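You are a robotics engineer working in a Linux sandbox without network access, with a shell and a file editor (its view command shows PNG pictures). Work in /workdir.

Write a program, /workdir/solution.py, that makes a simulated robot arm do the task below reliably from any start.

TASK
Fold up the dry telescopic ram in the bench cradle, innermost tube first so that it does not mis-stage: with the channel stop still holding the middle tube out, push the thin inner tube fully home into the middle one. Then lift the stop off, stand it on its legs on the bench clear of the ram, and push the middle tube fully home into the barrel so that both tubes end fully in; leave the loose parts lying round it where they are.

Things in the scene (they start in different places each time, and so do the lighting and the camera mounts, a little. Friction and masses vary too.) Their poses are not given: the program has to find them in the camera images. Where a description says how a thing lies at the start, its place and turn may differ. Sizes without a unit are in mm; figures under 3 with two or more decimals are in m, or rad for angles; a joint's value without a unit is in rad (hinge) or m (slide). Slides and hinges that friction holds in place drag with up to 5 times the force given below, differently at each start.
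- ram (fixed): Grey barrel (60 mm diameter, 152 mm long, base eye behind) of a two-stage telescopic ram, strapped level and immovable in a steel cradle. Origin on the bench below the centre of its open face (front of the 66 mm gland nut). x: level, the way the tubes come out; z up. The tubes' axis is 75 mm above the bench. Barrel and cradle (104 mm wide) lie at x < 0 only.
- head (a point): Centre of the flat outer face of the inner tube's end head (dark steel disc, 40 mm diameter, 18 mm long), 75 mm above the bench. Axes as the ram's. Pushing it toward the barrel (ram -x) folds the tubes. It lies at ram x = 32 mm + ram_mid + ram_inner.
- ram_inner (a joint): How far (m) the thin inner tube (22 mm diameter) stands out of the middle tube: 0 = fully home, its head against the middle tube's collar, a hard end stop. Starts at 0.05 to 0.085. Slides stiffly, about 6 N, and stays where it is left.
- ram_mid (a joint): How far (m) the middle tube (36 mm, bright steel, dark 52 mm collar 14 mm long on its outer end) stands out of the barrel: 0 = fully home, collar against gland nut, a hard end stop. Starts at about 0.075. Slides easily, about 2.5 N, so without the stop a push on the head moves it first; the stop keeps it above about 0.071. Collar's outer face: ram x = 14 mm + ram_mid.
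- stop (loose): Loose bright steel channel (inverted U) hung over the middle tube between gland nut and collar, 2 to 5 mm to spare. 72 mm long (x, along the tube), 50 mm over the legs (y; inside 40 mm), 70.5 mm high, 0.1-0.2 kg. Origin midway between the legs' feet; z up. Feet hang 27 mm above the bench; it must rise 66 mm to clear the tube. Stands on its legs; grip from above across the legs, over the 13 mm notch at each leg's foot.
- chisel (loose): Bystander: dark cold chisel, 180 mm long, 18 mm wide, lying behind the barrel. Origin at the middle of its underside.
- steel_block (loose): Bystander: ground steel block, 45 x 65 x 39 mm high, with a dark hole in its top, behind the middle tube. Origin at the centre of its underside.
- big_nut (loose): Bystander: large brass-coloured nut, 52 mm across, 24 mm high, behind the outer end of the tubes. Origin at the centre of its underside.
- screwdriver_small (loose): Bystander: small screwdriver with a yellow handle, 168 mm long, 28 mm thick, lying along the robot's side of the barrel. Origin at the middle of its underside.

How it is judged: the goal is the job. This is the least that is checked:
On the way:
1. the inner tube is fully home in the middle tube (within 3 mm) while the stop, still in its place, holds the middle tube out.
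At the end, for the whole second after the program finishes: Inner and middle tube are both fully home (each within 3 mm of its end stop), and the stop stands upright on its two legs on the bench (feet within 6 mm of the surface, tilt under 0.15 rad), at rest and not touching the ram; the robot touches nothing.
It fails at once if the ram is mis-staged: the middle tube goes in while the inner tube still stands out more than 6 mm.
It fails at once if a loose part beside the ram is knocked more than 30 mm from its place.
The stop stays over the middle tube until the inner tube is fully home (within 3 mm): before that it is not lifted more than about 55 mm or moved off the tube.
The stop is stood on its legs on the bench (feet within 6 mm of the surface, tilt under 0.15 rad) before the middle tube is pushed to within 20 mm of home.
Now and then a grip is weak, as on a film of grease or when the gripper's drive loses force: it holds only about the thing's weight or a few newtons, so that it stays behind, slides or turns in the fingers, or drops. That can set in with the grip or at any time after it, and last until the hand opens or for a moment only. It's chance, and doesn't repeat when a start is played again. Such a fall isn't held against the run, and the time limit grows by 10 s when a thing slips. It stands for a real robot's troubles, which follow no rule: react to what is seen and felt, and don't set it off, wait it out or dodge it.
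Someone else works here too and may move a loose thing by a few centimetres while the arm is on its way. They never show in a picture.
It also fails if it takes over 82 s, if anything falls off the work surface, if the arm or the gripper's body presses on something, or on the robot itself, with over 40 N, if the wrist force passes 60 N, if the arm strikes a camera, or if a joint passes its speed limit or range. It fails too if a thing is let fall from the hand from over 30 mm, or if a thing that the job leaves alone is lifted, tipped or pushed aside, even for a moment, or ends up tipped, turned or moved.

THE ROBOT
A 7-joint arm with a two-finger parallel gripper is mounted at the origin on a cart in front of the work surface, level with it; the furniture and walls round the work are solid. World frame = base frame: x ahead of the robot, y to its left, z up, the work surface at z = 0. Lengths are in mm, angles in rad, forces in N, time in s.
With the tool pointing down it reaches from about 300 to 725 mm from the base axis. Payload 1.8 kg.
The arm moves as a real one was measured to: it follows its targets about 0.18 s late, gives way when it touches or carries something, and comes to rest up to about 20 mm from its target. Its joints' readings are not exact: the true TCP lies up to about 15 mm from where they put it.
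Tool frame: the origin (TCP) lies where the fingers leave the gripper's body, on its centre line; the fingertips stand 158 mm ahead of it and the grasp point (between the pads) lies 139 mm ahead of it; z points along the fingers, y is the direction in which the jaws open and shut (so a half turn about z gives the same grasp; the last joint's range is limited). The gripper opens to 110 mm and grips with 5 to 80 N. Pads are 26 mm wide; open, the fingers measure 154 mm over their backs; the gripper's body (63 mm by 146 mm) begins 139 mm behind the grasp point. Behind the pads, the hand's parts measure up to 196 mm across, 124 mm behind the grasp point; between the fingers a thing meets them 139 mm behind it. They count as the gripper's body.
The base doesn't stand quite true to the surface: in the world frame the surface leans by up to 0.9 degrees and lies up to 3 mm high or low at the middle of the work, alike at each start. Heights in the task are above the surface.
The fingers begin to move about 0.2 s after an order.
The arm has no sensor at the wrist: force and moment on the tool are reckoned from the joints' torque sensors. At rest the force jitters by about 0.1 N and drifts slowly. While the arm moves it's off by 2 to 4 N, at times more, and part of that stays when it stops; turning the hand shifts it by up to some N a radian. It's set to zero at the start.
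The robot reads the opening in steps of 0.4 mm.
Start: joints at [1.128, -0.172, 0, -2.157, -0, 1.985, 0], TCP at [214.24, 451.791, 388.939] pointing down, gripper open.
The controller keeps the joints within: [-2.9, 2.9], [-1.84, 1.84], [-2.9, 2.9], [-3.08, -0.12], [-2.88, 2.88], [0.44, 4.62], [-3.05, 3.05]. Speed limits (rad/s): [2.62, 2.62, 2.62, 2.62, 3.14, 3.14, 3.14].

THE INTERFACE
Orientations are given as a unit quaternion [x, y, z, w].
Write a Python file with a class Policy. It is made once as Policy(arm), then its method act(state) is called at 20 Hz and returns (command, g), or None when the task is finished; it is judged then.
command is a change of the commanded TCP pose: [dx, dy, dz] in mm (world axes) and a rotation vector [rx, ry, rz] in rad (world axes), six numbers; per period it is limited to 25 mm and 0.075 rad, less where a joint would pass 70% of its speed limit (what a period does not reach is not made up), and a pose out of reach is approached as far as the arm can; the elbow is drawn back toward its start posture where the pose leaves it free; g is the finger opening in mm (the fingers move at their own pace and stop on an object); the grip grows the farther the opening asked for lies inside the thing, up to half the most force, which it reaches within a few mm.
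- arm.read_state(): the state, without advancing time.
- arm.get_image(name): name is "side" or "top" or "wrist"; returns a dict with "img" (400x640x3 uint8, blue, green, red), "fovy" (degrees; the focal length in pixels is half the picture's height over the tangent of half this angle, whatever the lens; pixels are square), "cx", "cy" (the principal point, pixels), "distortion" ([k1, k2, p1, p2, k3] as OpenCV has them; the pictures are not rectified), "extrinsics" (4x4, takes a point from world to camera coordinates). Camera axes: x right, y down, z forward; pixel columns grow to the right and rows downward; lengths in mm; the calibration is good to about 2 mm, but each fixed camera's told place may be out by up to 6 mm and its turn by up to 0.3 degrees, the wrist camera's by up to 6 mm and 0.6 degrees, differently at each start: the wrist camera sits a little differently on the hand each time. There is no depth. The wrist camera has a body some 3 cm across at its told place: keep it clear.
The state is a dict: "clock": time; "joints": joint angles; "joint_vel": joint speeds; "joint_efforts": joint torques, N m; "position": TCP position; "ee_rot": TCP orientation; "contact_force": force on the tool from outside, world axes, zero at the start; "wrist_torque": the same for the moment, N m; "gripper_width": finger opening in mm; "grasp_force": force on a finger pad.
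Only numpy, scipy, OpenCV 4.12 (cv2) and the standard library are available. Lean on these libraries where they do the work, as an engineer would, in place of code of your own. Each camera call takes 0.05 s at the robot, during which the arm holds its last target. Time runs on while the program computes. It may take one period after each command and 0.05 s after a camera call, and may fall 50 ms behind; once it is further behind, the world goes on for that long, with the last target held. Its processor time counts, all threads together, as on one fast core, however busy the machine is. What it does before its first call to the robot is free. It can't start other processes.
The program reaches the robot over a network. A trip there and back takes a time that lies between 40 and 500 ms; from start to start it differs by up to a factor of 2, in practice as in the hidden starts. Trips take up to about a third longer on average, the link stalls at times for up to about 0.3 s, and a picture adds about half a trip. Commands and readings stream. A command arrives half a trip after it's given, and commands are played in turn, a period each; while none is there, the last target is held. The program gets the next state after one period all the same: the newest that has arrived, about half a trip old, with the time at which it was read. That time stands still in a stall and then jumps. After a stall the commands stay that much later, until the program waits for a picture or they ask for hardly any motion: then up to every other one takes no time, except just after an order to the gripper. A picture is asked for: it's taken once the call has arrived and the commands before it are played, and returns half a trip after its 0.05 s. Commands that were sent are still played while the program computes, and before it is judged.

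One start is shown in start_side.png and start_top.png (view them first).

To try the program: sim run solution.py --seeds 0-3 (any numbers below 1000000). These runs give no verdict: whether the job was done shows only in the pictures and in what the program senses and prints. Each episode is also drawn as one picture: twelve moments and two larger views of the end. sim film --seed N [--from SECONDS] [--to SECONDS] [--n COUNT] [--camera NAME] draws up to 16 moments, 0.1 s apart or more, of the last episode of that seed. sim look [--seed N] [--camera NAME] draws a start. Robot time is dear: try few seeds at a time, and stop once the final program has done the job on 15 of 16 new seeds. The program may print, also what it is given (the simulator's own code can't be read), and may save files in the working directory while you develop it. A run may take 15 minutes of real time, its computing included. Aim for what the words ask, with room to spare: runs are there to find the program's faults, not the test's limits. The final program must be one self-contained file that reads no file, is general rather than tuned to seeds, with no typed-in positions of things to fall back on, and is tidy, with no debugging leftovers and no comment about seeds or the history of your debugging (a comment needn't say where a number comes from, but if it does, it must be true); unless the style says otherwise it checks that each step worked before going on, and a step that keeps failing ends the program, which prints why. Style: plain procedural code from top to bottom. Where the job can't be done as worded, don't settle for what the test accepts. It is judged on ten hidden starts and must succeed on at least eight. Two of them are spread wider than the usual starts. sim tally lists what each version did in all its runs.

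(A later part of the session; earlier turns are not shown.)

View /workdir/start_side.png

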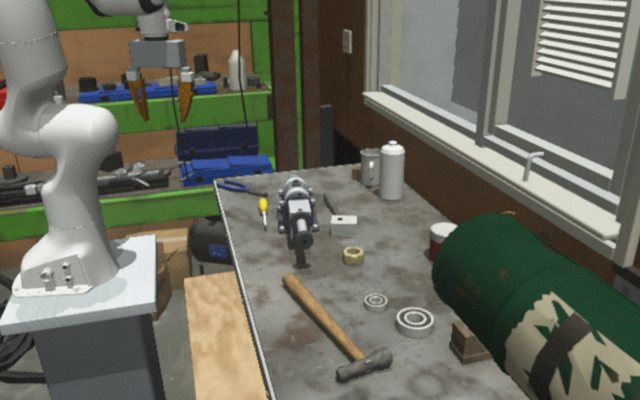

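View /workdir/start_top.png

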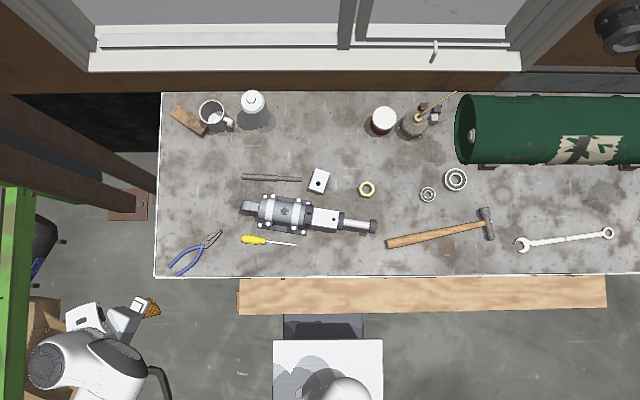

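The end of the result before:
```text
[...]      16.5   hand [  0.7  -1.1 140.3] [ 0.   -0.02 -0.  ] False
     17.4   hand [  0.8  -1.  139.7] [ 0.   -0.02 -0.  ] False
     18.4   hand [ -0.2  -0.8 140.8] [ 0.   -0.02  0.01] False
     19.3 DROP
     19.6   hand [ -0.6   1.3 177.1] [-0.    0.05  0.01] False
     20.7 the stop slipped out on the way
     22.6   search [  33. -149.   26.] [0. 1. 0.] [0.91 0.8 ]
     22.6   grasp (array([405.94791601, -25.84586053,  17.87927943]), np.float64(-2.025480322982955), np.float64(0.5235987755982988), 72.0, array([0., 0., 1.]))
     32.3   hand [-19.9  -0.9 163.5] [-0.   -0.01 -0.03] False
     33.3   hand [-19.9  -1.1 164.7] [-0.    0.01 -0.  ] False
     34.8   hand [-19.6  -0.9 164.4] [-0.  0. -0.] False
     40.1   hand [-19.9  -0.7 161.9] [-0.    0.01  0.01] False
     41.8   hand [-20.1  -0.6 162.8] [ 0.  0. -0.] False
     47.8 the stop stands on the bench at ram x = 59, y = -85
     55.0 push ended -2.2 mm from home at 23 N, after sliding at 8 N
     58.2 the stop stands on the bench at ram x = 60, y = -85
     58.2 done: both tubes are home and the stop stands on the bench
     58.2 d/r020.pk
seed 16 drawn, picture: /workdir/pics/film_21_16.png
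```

```bash
cd /workdir; (cat dev.py; cat <<'E'
_n=[0];_pg2=plan_grasp
def plan_grasp(b,s):
    _n[0]+=1
    if _n[0]==1:
        t,y,l,w,r=_pg2(b,s);return apply(s,(-14,0,45))+hand_rotation(y,ROLL_LEAN).apply([0,0,19]),y,ROLL_LEAN,w,np.array([-1.,0,0])
    if _n[0]==2:
        t,y,l,w,r=_pg2(b,s@pose_of((0,0,STOP_HEIGHT),(np.pi,0,0)));return t,y,l,w,-UP
    return _pg2(b,s)
def do_job(bot):
    ram, head, clutter = yield from survey(bot)
    yield from stand_stop_on_bench(bot, ram, ram @ pose_of((STOP_LENGTH / 2, 0, STOP_HANG)), clutter)
_ls=locate_stop
def locate_stop(b,ram,e):
    s,v=yield from _ls(b,ram,e); print('  seen',apply(np.linalg.inv(ram)@s,STOP_CENTRE).round(),s[2,:3].round(2))
    if _n[0]: search_stop(v,ram,apply(e,STOP_CENTRE))
    return s,v
E
) > roll.py; sim run roll.py --seeds 17
```

```text
seed 17: stopped at 82.00 s: out of time (82.0 s, 6.63 s of it while the program computed)
  peaks (forces smoothed over 0.04 s; joint_speed as a share of its limit): {'wrist_N': 29.9, 'joint_speed': 0.6}
  printed:
      3.4 ram found at x = 540, y = 33, its head 178 mm out
      5.0   seen [37. -2. 68.] [0. 0. 1.]
      5.0   grasp (array([534.07910679,  -3.56092063,  49.08217981]), np.float64(1.4588152752748196), np.float64(0.0), 50.0, array([0., 0., 1.]))
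     10.1   hand [ -6.7   0.  152.7] [0. 0. 0.] True
     11.2   hand [-10.6  -0.5 149.8] [ 0.   -0.05 -0.  ] False
     12.6   hand [-10.7  -0.7 150.3] [ 0.   -0.   -0.01] False
     15.5   hand [-10.4  -0.4 148.3] [0.   0.03 0.01] False
     17.2   hand [-10.2  -0.3 148.3] [-0.  0. -0.] False
     23.1   seen [ 53. -92.  41.] [-1.  0. -0.]
     23.1   search [ 53. -92.  41.] [-1.  0.  0.] [0.98 0.92]
     23.1   grasp (array([444.02761877,   0.61340578,  33.06402247]), np.float64(1.4799693277488701), np.float64(0.5235987755982988), 50.0, array([0., 0., 1.]))
     30.1   hand [ -6.   -0.1 156.7] [-0.   -0.02  0.  ] False
     31.2   hand [ -5.5  -0.  156.1] [-0.    0.01 -0.  ] False
     32.7   hand [ -6.3  -0.4 157.6] [ 0.   -0.02 -0.01] False
     35.4   hand [ -6.5   0.2 154.8] [ 0.   -0.    0.01] False
     37.0   hand [ -6.6   0.1 155. ] [ 0.  0. -0.] False
     42.5   seen [ 50. -90.  41.] [-0. -0. -1.]
     42.5   search [ 51. -90.  41.] [ 0.  0. -1.] [0.98 0.89]
     42.5   grasp (array([446.30013741,   2.99768726,  32.4498076 ]), np.float64(1.450400281211914), np.float64(0.5235987755982988), 50.0, array([1., 0., 0.]))
     49.7   hand [ -1.7   0.2 156.2] [-0.   -0.01  0.  ] False
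     50.8   hand [ -2.    0.1 156.7] [-0.   -0.01 -0.01] False
     52.5   hand [ -1.7   0.3 156.2] [-0.  0. -0.] False
     55.2   hand [ -3.8  -0.3 158.7] [-0.    0.    0.01] False
     56.7   hand [ -3.9  -0.2 158.9] [ 0. -0. -0.] False
     62.5   search [  42. -116.   40.] [-1.  0.  0.] [1.   0.94]
     62.5   seen [  42. -116.   40.] [-1.  0.  0.]
     62.5   search [  42. -116.   40.] [-1.  0.  0.] [1.   0.94]
     62.5   grasp (array([419.91031491,  14.79056545,  31.5214495 ]), np.float64(1.6327296524194124), np.float64(0.5235987755982988), 50.0, array([0., 0., 1.]))
     70.1   hand [-10.3  -0.3 154. ] [ 0.   -0.03  0.02] False
     71.1   hand [-10.9  -0.4 154.8] [-0.   -0.01 -0.01] False
     72.6   hand [-10.8  -0.3 154.7] [0. 0. 0.] False
     75.4   hand [-11.2  -0.5 154.4] [-0.    0.03  0.01] False
     77.2   hand [-11.3  -0.4 154.5] [-0.  0. -0.] False
     80.9 d/r021.pk
seed 17 drawn, picture: /workdir/pics/film_22_17.png
1 run
```

View /workdir/pics/film_22_17.png

```bash
cd /workdir; cat part2.py | sed -n '/^# -* moving the hand/,$p'; awk 'length>120' solution.py; python3 -m pyflakes solution.py
```

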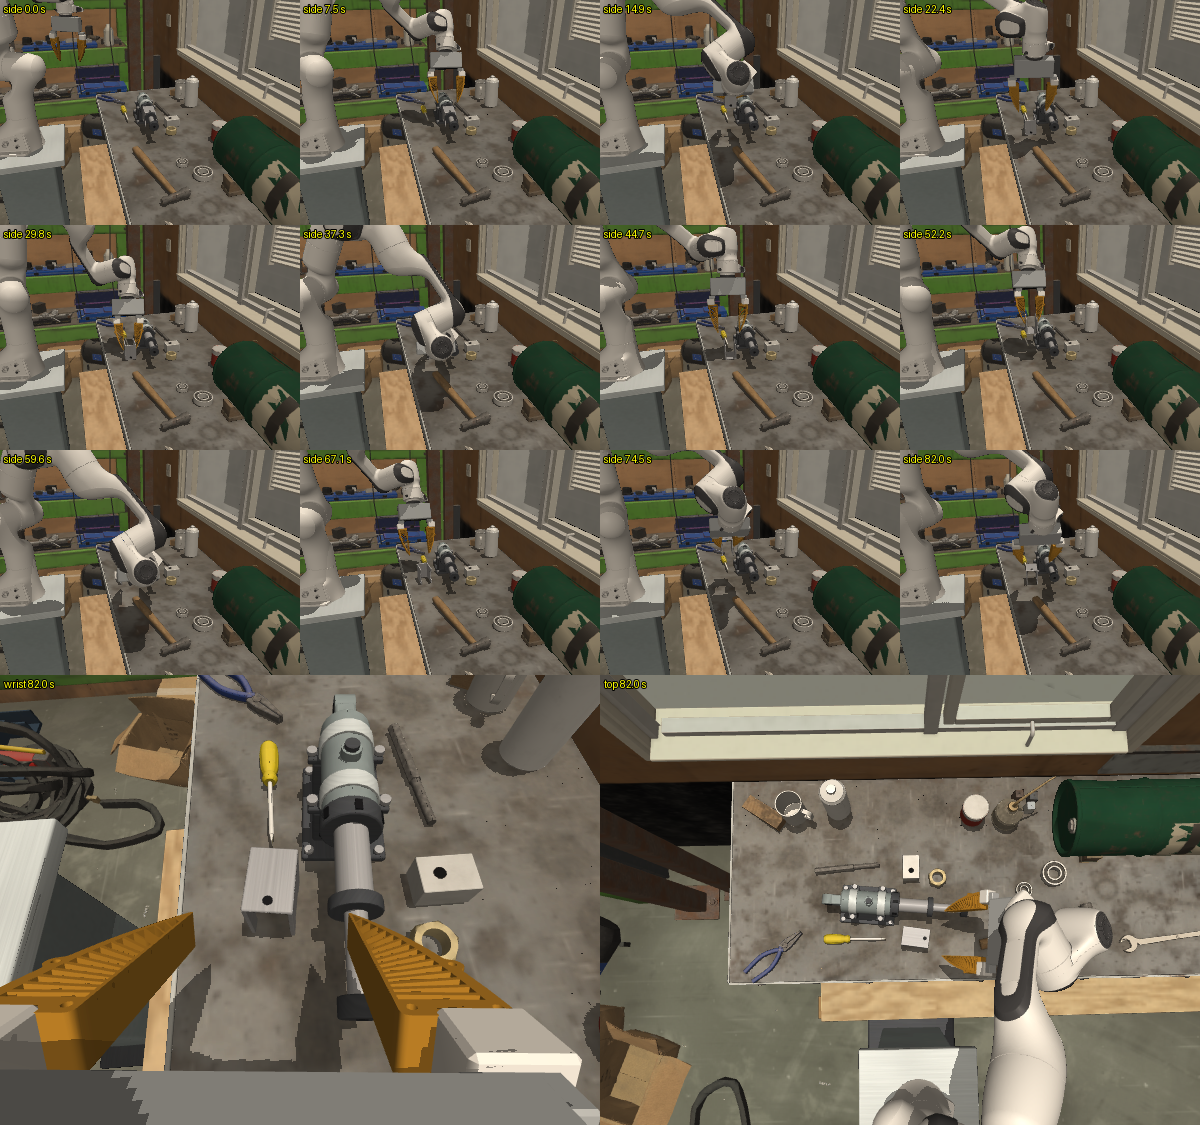

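```text
# ---------------------------------------------------------------- moving the hand
# The hand is steered by the point between its fingertips, the heading (yaw) of its camera side, and
# its lean toward that side.  The arm is soft and stops short, so a bias on the target is integrated.

def hand_rotation(yaw, lean):
    return Rotation.from_euler("ZYX", [yaw, lean, np.pi])


def make_bot(arm, state):
    rotation = Rotation.from_quat(state["ee_rot"])
    bot = SimpleNamespace(arm=arm, sent_position=np.array(state["position"], float), sent_rotation=rotation,
                          yaw=heading(rotation.apply([1, 0, 0])), lean=0.0, bias=np.zeros(3),
                          opening=FULL_OPENING, trail=[])
    read_in(bot, state)
    bot.goal = bot.tip
    return bot


def heading(vector):
    return np.arctan2(vector[1], vector[0])


def read_in(bot, state):
    bot.state = state
    bot.tool = pose_of(state["position"], Rotation.from_quat(state["ee_rot"]).as_rotvec())
    bot.tip = apply(bot.tool, (0, 0, FINGER_LENGTH))
    bot.force = np.array(state["contact_force"], float)
    bot.trail = bot.trail[-30:] + [(state["clock"], bot.tip)]


def tip_velocity(bot, window):
    """The fingertips' velocity over the last `window` seconds of readings."""
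    now = bot.state["clock"]
    then, tip = ([bot.trail[0]] + [entry for entry in bot.trail if entry[0] <= now - window + 1e-6])[-1]
    return (bot.tip - tip) / max(now - then, PERIOD)


def command(bot):
    rotation = hand_rotation(bot.yaw, bot.lean)
    position = bot.goal + bot.bias - rotation.apply([0, 0, FINGER_LENGTH])
    change = np.r_[position - bot.sent_position, (rotation * bot.sent_rotation.inv()).as_rotvec()]
    change /= max(1, np.linalg.norm(change[:3]) / 20, np.linalg.norm(change[3:]) / 0.07)
    bot.sent_position = bot.sent_position + change[:3]
    bot.sent_rotation = Rotation.from_rotvec(change[3:]) * bot.sent_rotation
    return change, bot.opening


def trim(bot, travel=np.zeros(3)):
    """Integrate the tip's error, except along the direction of travel."""
    error = bot.goal - bot.tip
    error -= (error @ travel) * travel
    bot.bias = (bot.bias + 2.0 * PERIOD * error.clip(-8, 8)).clip(-25, 25)


def wait(bot, seconds):
    for _ in range(round(seconds / PERIOD)):
        yield command(bot)


def come_to_rest(bot):
    yield from wait(bot, 0.3)
    for _ in range(30):
        if np.linalg.norm(tip_velocity(bot, 0.1)) < 14:
            return
        yield command(bot)


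def recover_target(bot):
    """Commands beyond the arm's reach are lost; if it stays far off unloaded, count from where it is."""
    for _ in range(round(0.8 / PERIOD)):
        if np.linalg.norm(bot.tool[:3, 3] - bot.sent_position) < 28 or np.linalg.norm(bot.force) > 9:
            return
        yield command(bot)
    bot.sent_position, bot.sent_rotation = bot.tool[:3, 3], Rotation.from_matrix(bot.tool[:3, :3])
    yield from come_to_rest(bot)


def move(bot, tip, yaw=None, lean=None, speed=220.0, straight=False):
    """Glide to a pose; if straight, hold the line and stop at an obstacle."""
    start = np.r_[bot.goal, bot.yaw, bot.lean]
    change = np.r_[tip, bot.yaw if yaw is None else yaw, bot.lean if lean is None else lean] - start
    distance, travel, unloaded = np.linalg.norm(change[:3]), unit(change[:3]), bot.force
    steps = int(max(distance / speed, np.sqrt(distance / 250), np.linalg.norm(change[3:]) / 0.8, 0.2) / PERIOD)
    for share in np.arange(1, steps + 1) / steps:
        now = start + change * share ** 2 * (3 - 2 * share)
        bot.goal, bot.yaw, bot.lean = now[:3], now[3], now[4]
        if straight:
            if (unloaded - bot.force) @ travel > 25:
                bot.goal = bot.tip
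                return
            trim(bot, travel)
        else:
            bot.bias = bot.bias * np.exp(-distance / steps / 25)    # it only holds where it was learnt
        yield command(bot)
    yield from come_to_rest(bot)
    yield from recover_target(bot)


def settle(bot, tolerance=2.0, seconds=1.5):
    """Trim until the tip is on its goal.  Returns the distance that is left."""
    for _ in range(round(seconds / PERIOD)):
        if np.linalg.norm(bot.goal - bot.tip) < tolerance:
            break
        trim(bot)
        yield command(bot)
    return np.linalg.norm(bot.goal - bot.tip)


def set_fingers(bot, opening):
    """Order an opening and wait until the fingers have reached it or stopped on something."""
    bot.opening = opening
    before = bot.state["gripper_width"]
    readings = []
    for _ in range(50):
        yield command(bot)
        now, width = bot.state["clock"], bot.state["gripper_width"]
        readings.append((now, width))
        earlier = [old for time, old in readings if time < now - 0.14]
        if abs(width - opening) < 1.5 or (abs(width - before) > 2 and earlier and abs(width - earlier[-1]) < 0.5):
            return


def look(bot, mask_fingers=True):
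    """A calibrated wrist view with the hand masked; view.tool is the hand's pose at that moment."""
    shot = bot.arm.get_image("wrist")
    view = make_view(shot)
    view.tool = np.linalg.inv(view.extrinsics) @ bot.camera_mount
    place_camera(view, pose_of(bot.camera_shift) @ view.extrinsics)
    read_in(bot, bot.arm.read_state())
    mask_hand(view, view.tool, bot.state["gripper_width"], mask_fingers)
    return view


def yaw_within_reach(bot, direction, either_way=False):
    """The yaw that turns the camera side toward a direction (or away from it, if either way will do),
    as far as the last joint's range allows, and with the least turn from the ram's own."""
    centre = bot.yaw + bot.state["joints"][6]
    options = heading(direction) + np.arange(-3, 4) * (np.pi if either_way else 2 * np.pi)
    limited = options.clip(centre - 2.8, centre + 2.8)
    return limited[(100 * abs(limited - options) + abs(options - bot.ram_yaw)).argmin()]


def hover(bot, ram, x, y, height):
    """Rise if need be, then stand upright over a point of the ram's frame, camera toward the barrel."""
    target = apply(ram, (x, y, height))
    if bot.tip[2] < min(target[2], ram[2, 3] + TRAVEL_HEIGHT) - 15:
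        yield from move(bot, np.r_[bot.goal[:2], min(target[2], ram[2, 3] + TRAVEL_HEIGHT)])
    yield from move(bot, target, bot.ram_yaw, 0.0)


# ---------------------------------------------------------------- the steps of the job

TRAVEL_HEIGHT = 140.0       # fingertips pass over the ram at this height
CARRY_HEIGHT = 118.0        # the carried stop's lowest corner passes over it at this one
PUSH_HEIGHT = 54.0          # fingertips level with the head's lower rim
PUSH_LIMIT = 45.0           # N
FIRM_GRIP = 15.0            # N
PUSH_FACE = 10.0            # the tips' centre stands this far from the head that the fingers press on
ROLL_LEAN = np.radians(30)  # lean of the hand when it takes hold of a fallen stop


def survey(bot):
    """Calibrate the wrist camera and find the ram.  Returns its pose, the head's x and the clutter."""
    for _ in range(3):
        view = make_view(bot.arm.get_image("wrist"))
        read_in(bot, bot.arm.read_state())
        bot.camera_mount = view.extrinsics @ bot.tool
        bot.camera_shift, match = calibrate_wrist(view, bot.tool, bot.state["gripper_width"])
        if match > 0.6:
            break
    else:
        raise GiveUp("the wrist camera does not show the fingertips")
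    for _ in range(3):
        top = make_view(bot.arm.get_image("top"))
        rough, match = find_ram_from_top(top)
        if match > 0.6:
            break
    else:
        raise GiveUp("the top camera does not show the ram")
    bot.ram_yaw = bot.yaw + (heading(-rough[:3, 0]) - bot.yaw + np.pi) % (2 * np.pi) - np.pi
    for x, height in ((70, 200), (50, 240), (90, 180)):
        yield from hover(bot, rough, x, 0, height)
        view = look(bot)
        ram, match = find_ram_from_wrist(view, rough, RAM_EDGES)
        if match > 0.55:
            break
    else:
        raise GiveUp("the wrist camera does not show the ram")
    bot.ram_yaw += (heading(ram[:3, 0]) - heading(rough[:3, 0]) + np.pi) % (2 * np.pi) - np.pi
    candidates = np.arange(135.0, 225.0)
    head = candidates[(head_scores(top, rough, candidates) + head_scores(view, ram, candidates)).argmax()]
    print(f"ram found at x = {ram[0, 3]:.0f}, y = {ram[1, 3]:.0f}, its head {head:.0f} mm out")
    return ram, head, clutter_map(top, rough)


def push_to_end_stop(bot, ram, home):
    """Push along the ram until the hand stands still at head position `home` under a force well above
    the sliding friction.  Returns whether it got there, and where the head was left."""
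    inward, unloaded, sliding = -ram[:3, 0], bot.force, 0.0
    reached = False
    for _ in range(round(9 / PERIOD)):
        head = apply(np.linalg.inv(ram), bot.tip)[0] - PUSH_FACE
        force = (unloaded - bot.force) @ inward
        if tip_velocity(bot, 0.2) @ inward > 20:
            sliding += 0.3 * (force - sliding)
        stalled = tip_velocity(bot, 0.3) @ inward < 3
        reached = abs(head - home) < 7 and stalled and force > np.clip(sliding + 13, 22, PUSH_LIMIT - 3)
        if reached or force > PUSH_LIMIT or head < home - 12:
            break
        bot.goal = bot.goal + inward * PERIOD * (50 if force < 30 else 35)
        trim(bot, inward)
        yield command(bot)
    print(f"push ended {head - home:+.1f} mm from home at {force:.0f} N, after sliding at {sliding:.0f} N")
    return reached, head


def push_home(bot, ram, head, home, name):
    """Push the head from ram x = head to ram x = home, and back off."""
    for _ in range(3):
        bot.opening = 0.0
        start = head + PAD_HALF_WIDTH + 20
        yield from hover(bot, ram, start, 0, TRAVEL_HEIGHT)
        yield from set_fingers(bot, 0.0)
        yield from settle(bot, 6.0, 1.5)
        yield from move(bot, apply(ram, (start, 0, PUSH_HEIGHT)), speed=120, straight=True)
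        if (yield from settle(bot, 4.0, 1.0)) > 12:
            head += 15
            continue
        reached, end = yield from push_to_end_stop(bot, ram, home)
        head = head if end < home - 7 else end
        yield from move(bot, apply(ram, (end + PAD_HALF_WIDTH + 22, 0, PUSH_HEIGHT)), speed=160)
        if reached:
            return
        yield from hover(bot, ram, head + PAD_HALF_WIDTH + 20, 0, TRAVEL_HEIGHT)
    raise GiveUp(f"the {name} tube could not be pushed home")


def levelled(stop):
    """The pose turned about the stop's centre until its most nearly vertical axis is vertical."""
    k = abs(stop[2, :3]).argmax()
    turn = Rotation.align_vectors(UP, stop[:3, k] * np.sign(stop[2, k]))[0].as_rotvec()
    centre = apply(stop, STOP_CENTRE)
    return pose_of(centre, turn) @ pose_of(-centre) @ stop


def locate_stop(bot, ram, expected):
    """Look at where the stop should be, and search round there if it is not.  Returns pose and view."""
    x, y, _ = apply(np.linalg.inv(ram) @ expected, STOP_CENTRE)
    offsets = offset_grid(x=span(15, 3), y=span(15, 3), rz=span(0.1, 0.1))
    bot.opening = FULL_OPENING
    for dx, dy, height in ((95, 0, 150), (110, -20, 220), (60, 40, 220), (170, 0, 220)):
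        yield from hover(bot, ram, x + dx, y + dy, height)
        yield from set_fingers(bot, FULL_OPENING)
        view = look(bot)
        stop, match, strength = fit_stop(view, levelled(expected), np.eye(3), offsets, LEVEL_FREEDOMS)
        if match < 0.85:
            stop, match, strength = search_stop(view, ram, apply(expected, STOP_CENTRE))
        if match > 0.8 and strength > 0.68:
            return stop, view
    raise GiveUp("the stop cannot be found")


def stands_clear(stop, ram):
    """Whether the stop stands on its legs on the bench, out of the way of the ram and the push."""
    x, y, z = apply(np.linalg.inv(ram) @ stop, STOP_CORNERS).T
    margin = 40 if x.min() > 10 else 58
    aside = y.min() > margin or y.max() < -margin or x.min() > 175
    return aside and stop[2, 2] > np.cos(0.15) and abs(z.mean() - STOP_HEIGHT / 2) < 14


def plan_grasp(bot, stop):
    """Fingertip point, yaw, lean and width of the grasp, and the stop's axis that is to end up on top.

    An upright stop is taken from above across its legs.  A fallen one is taken with the hand leaning
    toward the side that is to come up, so that it can be rolled through a quarter turn; where the arm
    cannot lean that way, it is first only carried to the spot and turned.
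    """
    x_axis, y_axis, z_axis = stop[:3, :3].T
    if z_axis[2] > 0.7:
        yaw = yaw_within_reach(bot, np.cross(y_axis, UP), either_way=True)
        lean = np.arctan2(z_axis @ [np.cos(yaw), np.sin(yaw), 0], z_axis[2])
        return apply(stop, (0, 0, 22)), yaw, lean, STOP_WIDTH, UP
    rising = UP
    if z_axis[2] < -0.7:
        rising = np.array([np.sign(x_axis @ [np.cos(bot.ram_yaw), np.sin(bot.ram_yaw), 0]), 0, 0])
    toward = stop[:3, :3] @ rising
    yaw, lean = yaw_within_reach(bot, toward), ROLL_LEAN
    grasp_point = apply(stop, STOP_CENTRE) + 20 * toward + 14 * UP
    wrist = grasp_point + 320 * np.sin(lean) * toward
    if not 310 < np.linalg.norm(wrist[:2]) < 690:
        lean, rising = 0.0, levelled(stop)[2, :3]
    tip = grasp_point + hand_rotation(yaw, lean).apply([0, 0, 19])
    return tip, yaw, lean, STOP_LENGTH if abs(y_axis[2]) > 0.7 else STOP_WIDTH, rising


def is_holding(bot, width):
    return abs(bot.state["gripper_width"] - width) < 6


def stop_in_hand(bot, held):
    """Measure the stop's pose in the tool's frame, given the last known one, which is kept if the
    picture is unclear.  Between the pads it can only slide, or turn about the jaws' axis."""
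    view = look(bot, mask_fingers=False)
    guess, axes, free = view.tool @ held, view.tool[:3, :3], (0, 1, 2, 4, 5)
    fit = fit_stop(view, guess, axes, offset_grid(x=span(6, 2), z=span(8, 4)), free)
    if fit[1] < 0.8:
        slid = fit_stop(view, guess, axes, offset_grid(x=span(24, 3), z=np.arange(-12, 52, 4), ry=span(0.9, 0.1)), free)
        fit = slid if slid[2] > fit[2] + 0.08 else fit
    return np.linalg.inv(view.tool) @ fit[0] if fit[1] > 0.55 else held


def squared_in_jaws(held):
    """A pose in the tool's frame as the closing jaws leave it: centred, and square to the pads."""
    k = abs(held[1, :3]).argmax()
    turn = Rotation.align_vectors([0, 1, 0], held[:3, k] * np.sign(held[1, k]))[0].as_rotvec()
    centre = apply(held, STOP_CENTRE)
    return pose_of(centre * (1, 0, 1), turn) @ pose_of(-centre) @ held


def depth_below_tip(held, yaw, lean):
    """How far the held stop's lowest corner hangs below the fingertips."""
    return -hand_rotation(yaw, lean).apply(apply(held, STOP_CORNERS) - [0, 0, FINGER_LENGTH])[:, 2].min()


def lower_until_touch(bot, limit):
    """Go down, by `limit` at most, until the hand is held up.  Returns whether it was."""
    unloaded, floor = bot.force[2], bot.goal[2] - limit
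    touched = False
    while not touched and bot.goal[2] > floor:
        bot.goal = bot.goal - UP * 40 * PERIOD
        trim(bot, UP)
        yield command(bot)
        pressing = bot.force[2] - unloaded
        touched = pressing > 15 or (pressing > 5 and tip_velocity(bot, 0.15)[2] > -10)
    yield from move(bot, np.r_[bot.goal[:2], bot.tip[2] - 3])
    return touched


def let_go(bot, width):
    """Open the fingers a little and draw them out along their own length."""
    yield from set_fingers(bot, min(width + 26, FULL_OPENING))
    yield from move(bot, bot.goal - hand_rotation(bot.yaw, bot.lean).apply([0, 0, 75]), speed=150, straight=True)


def carry_stop(bot, ram, stop, spot):
    """One try at taking the stop and setting it down at the spot.  Returns where to look for it."""
    tip, yaw, lean, width, rising = plan_grasp(bot, stop)
    back = hand_rotation(yaw, lean).apply([0, 0, -1])
    bot.opening = min(width + 40, FULL_OPENING)
    yield from move(bot, tip + back * max(75, (ram[2, 3] + 125 - tip[2]) / back[2]), yaw, lean)
    if (yield from settle(bot, 4.0, 2.5)) > 9:
        print("the hand does not come to its place over the stop")
        return stop
    yield from move(bot, tip, speed=100, straight=True)
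    yield from settle(bot, 4.0, 1.2)
    if np.linalg.norm(bot.tip - tip) < 12:
        yield from set_fingers(bot, width - 12)
        yield from wait(bot, 0.1)
    if not is_holding(bot, width) or bot.state["grasp_force"] < FIRM_GRIP:
        print(f"no firm hold on the stop: {bot.state['gripper_width']:.0f} mm, {bot.state['grasp_force']:.0f} N")
        yield from let_go(bot, width)
        return stop
    held = first_held = stop_in_hand(bot, squared_in_jaws(np.linalg.inv(bot.tool) @ stop))
    bot.goal = np.r_[bot.tip[:2], bot.goal[2]]

    # Lift it in stages until it will clear the ram.  If it slips while still low, put it back.
    for stage in range(4):
        leans = np.linspace(lean, level_lean(held, rising), 7)
        rise = ram[2, 3] + CARRY_HEIGHT + max(depth_below_tip(held, yaw, angle) for angle in leans) - bot.tip[2]
        if rise < 6:
            break
        yield from move(bot, bot.goal + UP * (min(rise, 35) if stage == 0 else rise + 3), speed=110, straight=True)
        if not is_holding(bot, width):
            print("the stop slipped out while being lifted")
            return stop
        held = stop_in_hand(bot, held)
        slip = np.linalg.norm(apply(held, STOP_CORNERS) - apply(first_held, STOP_CORNERS), axis=1).max()
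        raised = apply(bot.tool @ held, STOP_CENTRE)[2] - apply(stop, STOP_CENTRE)[2]
        if raised < 62 and (slip > 14 or bot.state["grasp_force"] < FIRM_GRIP):
            print(f"the grip is failing ({slip:.0f} mm of slip): putting the stop back")
            yield from lower_until_touch(bot, raised + 45)
            yield from let_go(bot, width)
            return stop

    # Carry it over the spot, then bring it level to just above the bench.
    for lowering in (False, True):
        lean = level_lean(held, rising)
        centre = hand_rotation(bot.ram_yaw, lean).apply(apply(held, STOP_CENTRE) - [0, 0, FINGER_LENGTH])
        height = spot[2] + 20 + depth_below_tip(held, bot.ram_yaw, lean) if lowering else bot.goal[2]
        yield from move(bot, np.r_[(spot - centre)[:2], height], bot.ram_yaw, lean, speed=150, straight=lowering)
        if not is_holding(bot, width):
            print("the stop slipped out on the way")
            return pose_of(spot, UP * heading(ram[:3, 0]))
        held = stop_in_hand(bot, held)
    if abs(level_lean(held, rising) - bot.lean) > 0.08:
        yield from move(bot, bot.goal, lean=level_lean(held, rising))
    if not (yield from lower_until_touch(bot, 90)):
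        raise GiveUp("the bench was not felt under the stop")
    placed = bot.tool @ held
    yield from let_go(bot, width)
    return placed


def level_lean(held, rising):
    """The hand's lean that brings the held stop's axis `rising` upright."""
    x, _, z = held[:3, :3] @ rising
    return np.clip(np.arctan2(-x, -z), np.radians(-66), np.radians(35))


def stand_stop_on_bench(bot, ram, expected, clutter):
    """Move the stop until it is seen standing clear on the bench.  Returns its pose."""
    spot = None
    for tries_left in range(5, -1, -1):
        stop, view = yield from locate_stop(bot, ram, expected)
        if stands_clear(stop, ram):
            x, y, _ = apply(np.linalg.inv(ram), stop[:3, 3])
            print(f"the stop stands on the bench at ram x = {x:.0f}, y = {y:.0f}")
            return stop
        if not tries_left:
            raise GiveUp("the stop could not be stood on the bench")
        if spot is None:
            spot = choose_spot(clutter | clutter_map(view, ram), ram)
        expected = yield from carry_stop(bot, ram, stop, spot)


def do_job(bot):
    ram, head, clutter = yield from survey(bot)
    head_at_stop = HEAD_HOME + STOP_LENGTH
    yield from push_home(bot, ram, head, head_at_stop, "inner")
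    stop = yield from stand_stop_on_bench(bot, ram, ram @ pose_of((STOP_LENGTH / 2, 0, STOP_HANG)), clutter)
    yield from push_home(bot, ram, head_at_stop + 3, HEAD_HOME, "middle")
    yield from stand_stop_on_bench(bot, ram, stop, clutter)
    print("done: both tubes are home and the stop stands on the bench")


class Policy:
    def __init__(self, arm):
        self.arm = arm
        self.bot = None
        self.job = None

    def act(self, state):
        if self.bot is None:
            self.bot = make_bot(self.arm, state)
            self.job = do_job(self.bot)
        read_in(self.bot, state)
        try:
            return next(self.job, None)
        except GiveUp as reason:
            print(f"giving up: {reason}")
            return None
    edges = np.vstack([polyline([(w - 2, y, z), (2 - w, y, z)], 1.5, 0), polyline([(-w, y, z - 3), (-w, y, z - 60)], 3, 0),
                       polyline([(w - 2, -y, z), (2 - w, -y, z)], 1.5, 0), polyline([(-w, -y, z - 3), (-w, -y, z - 60)], 3, 0)])
```

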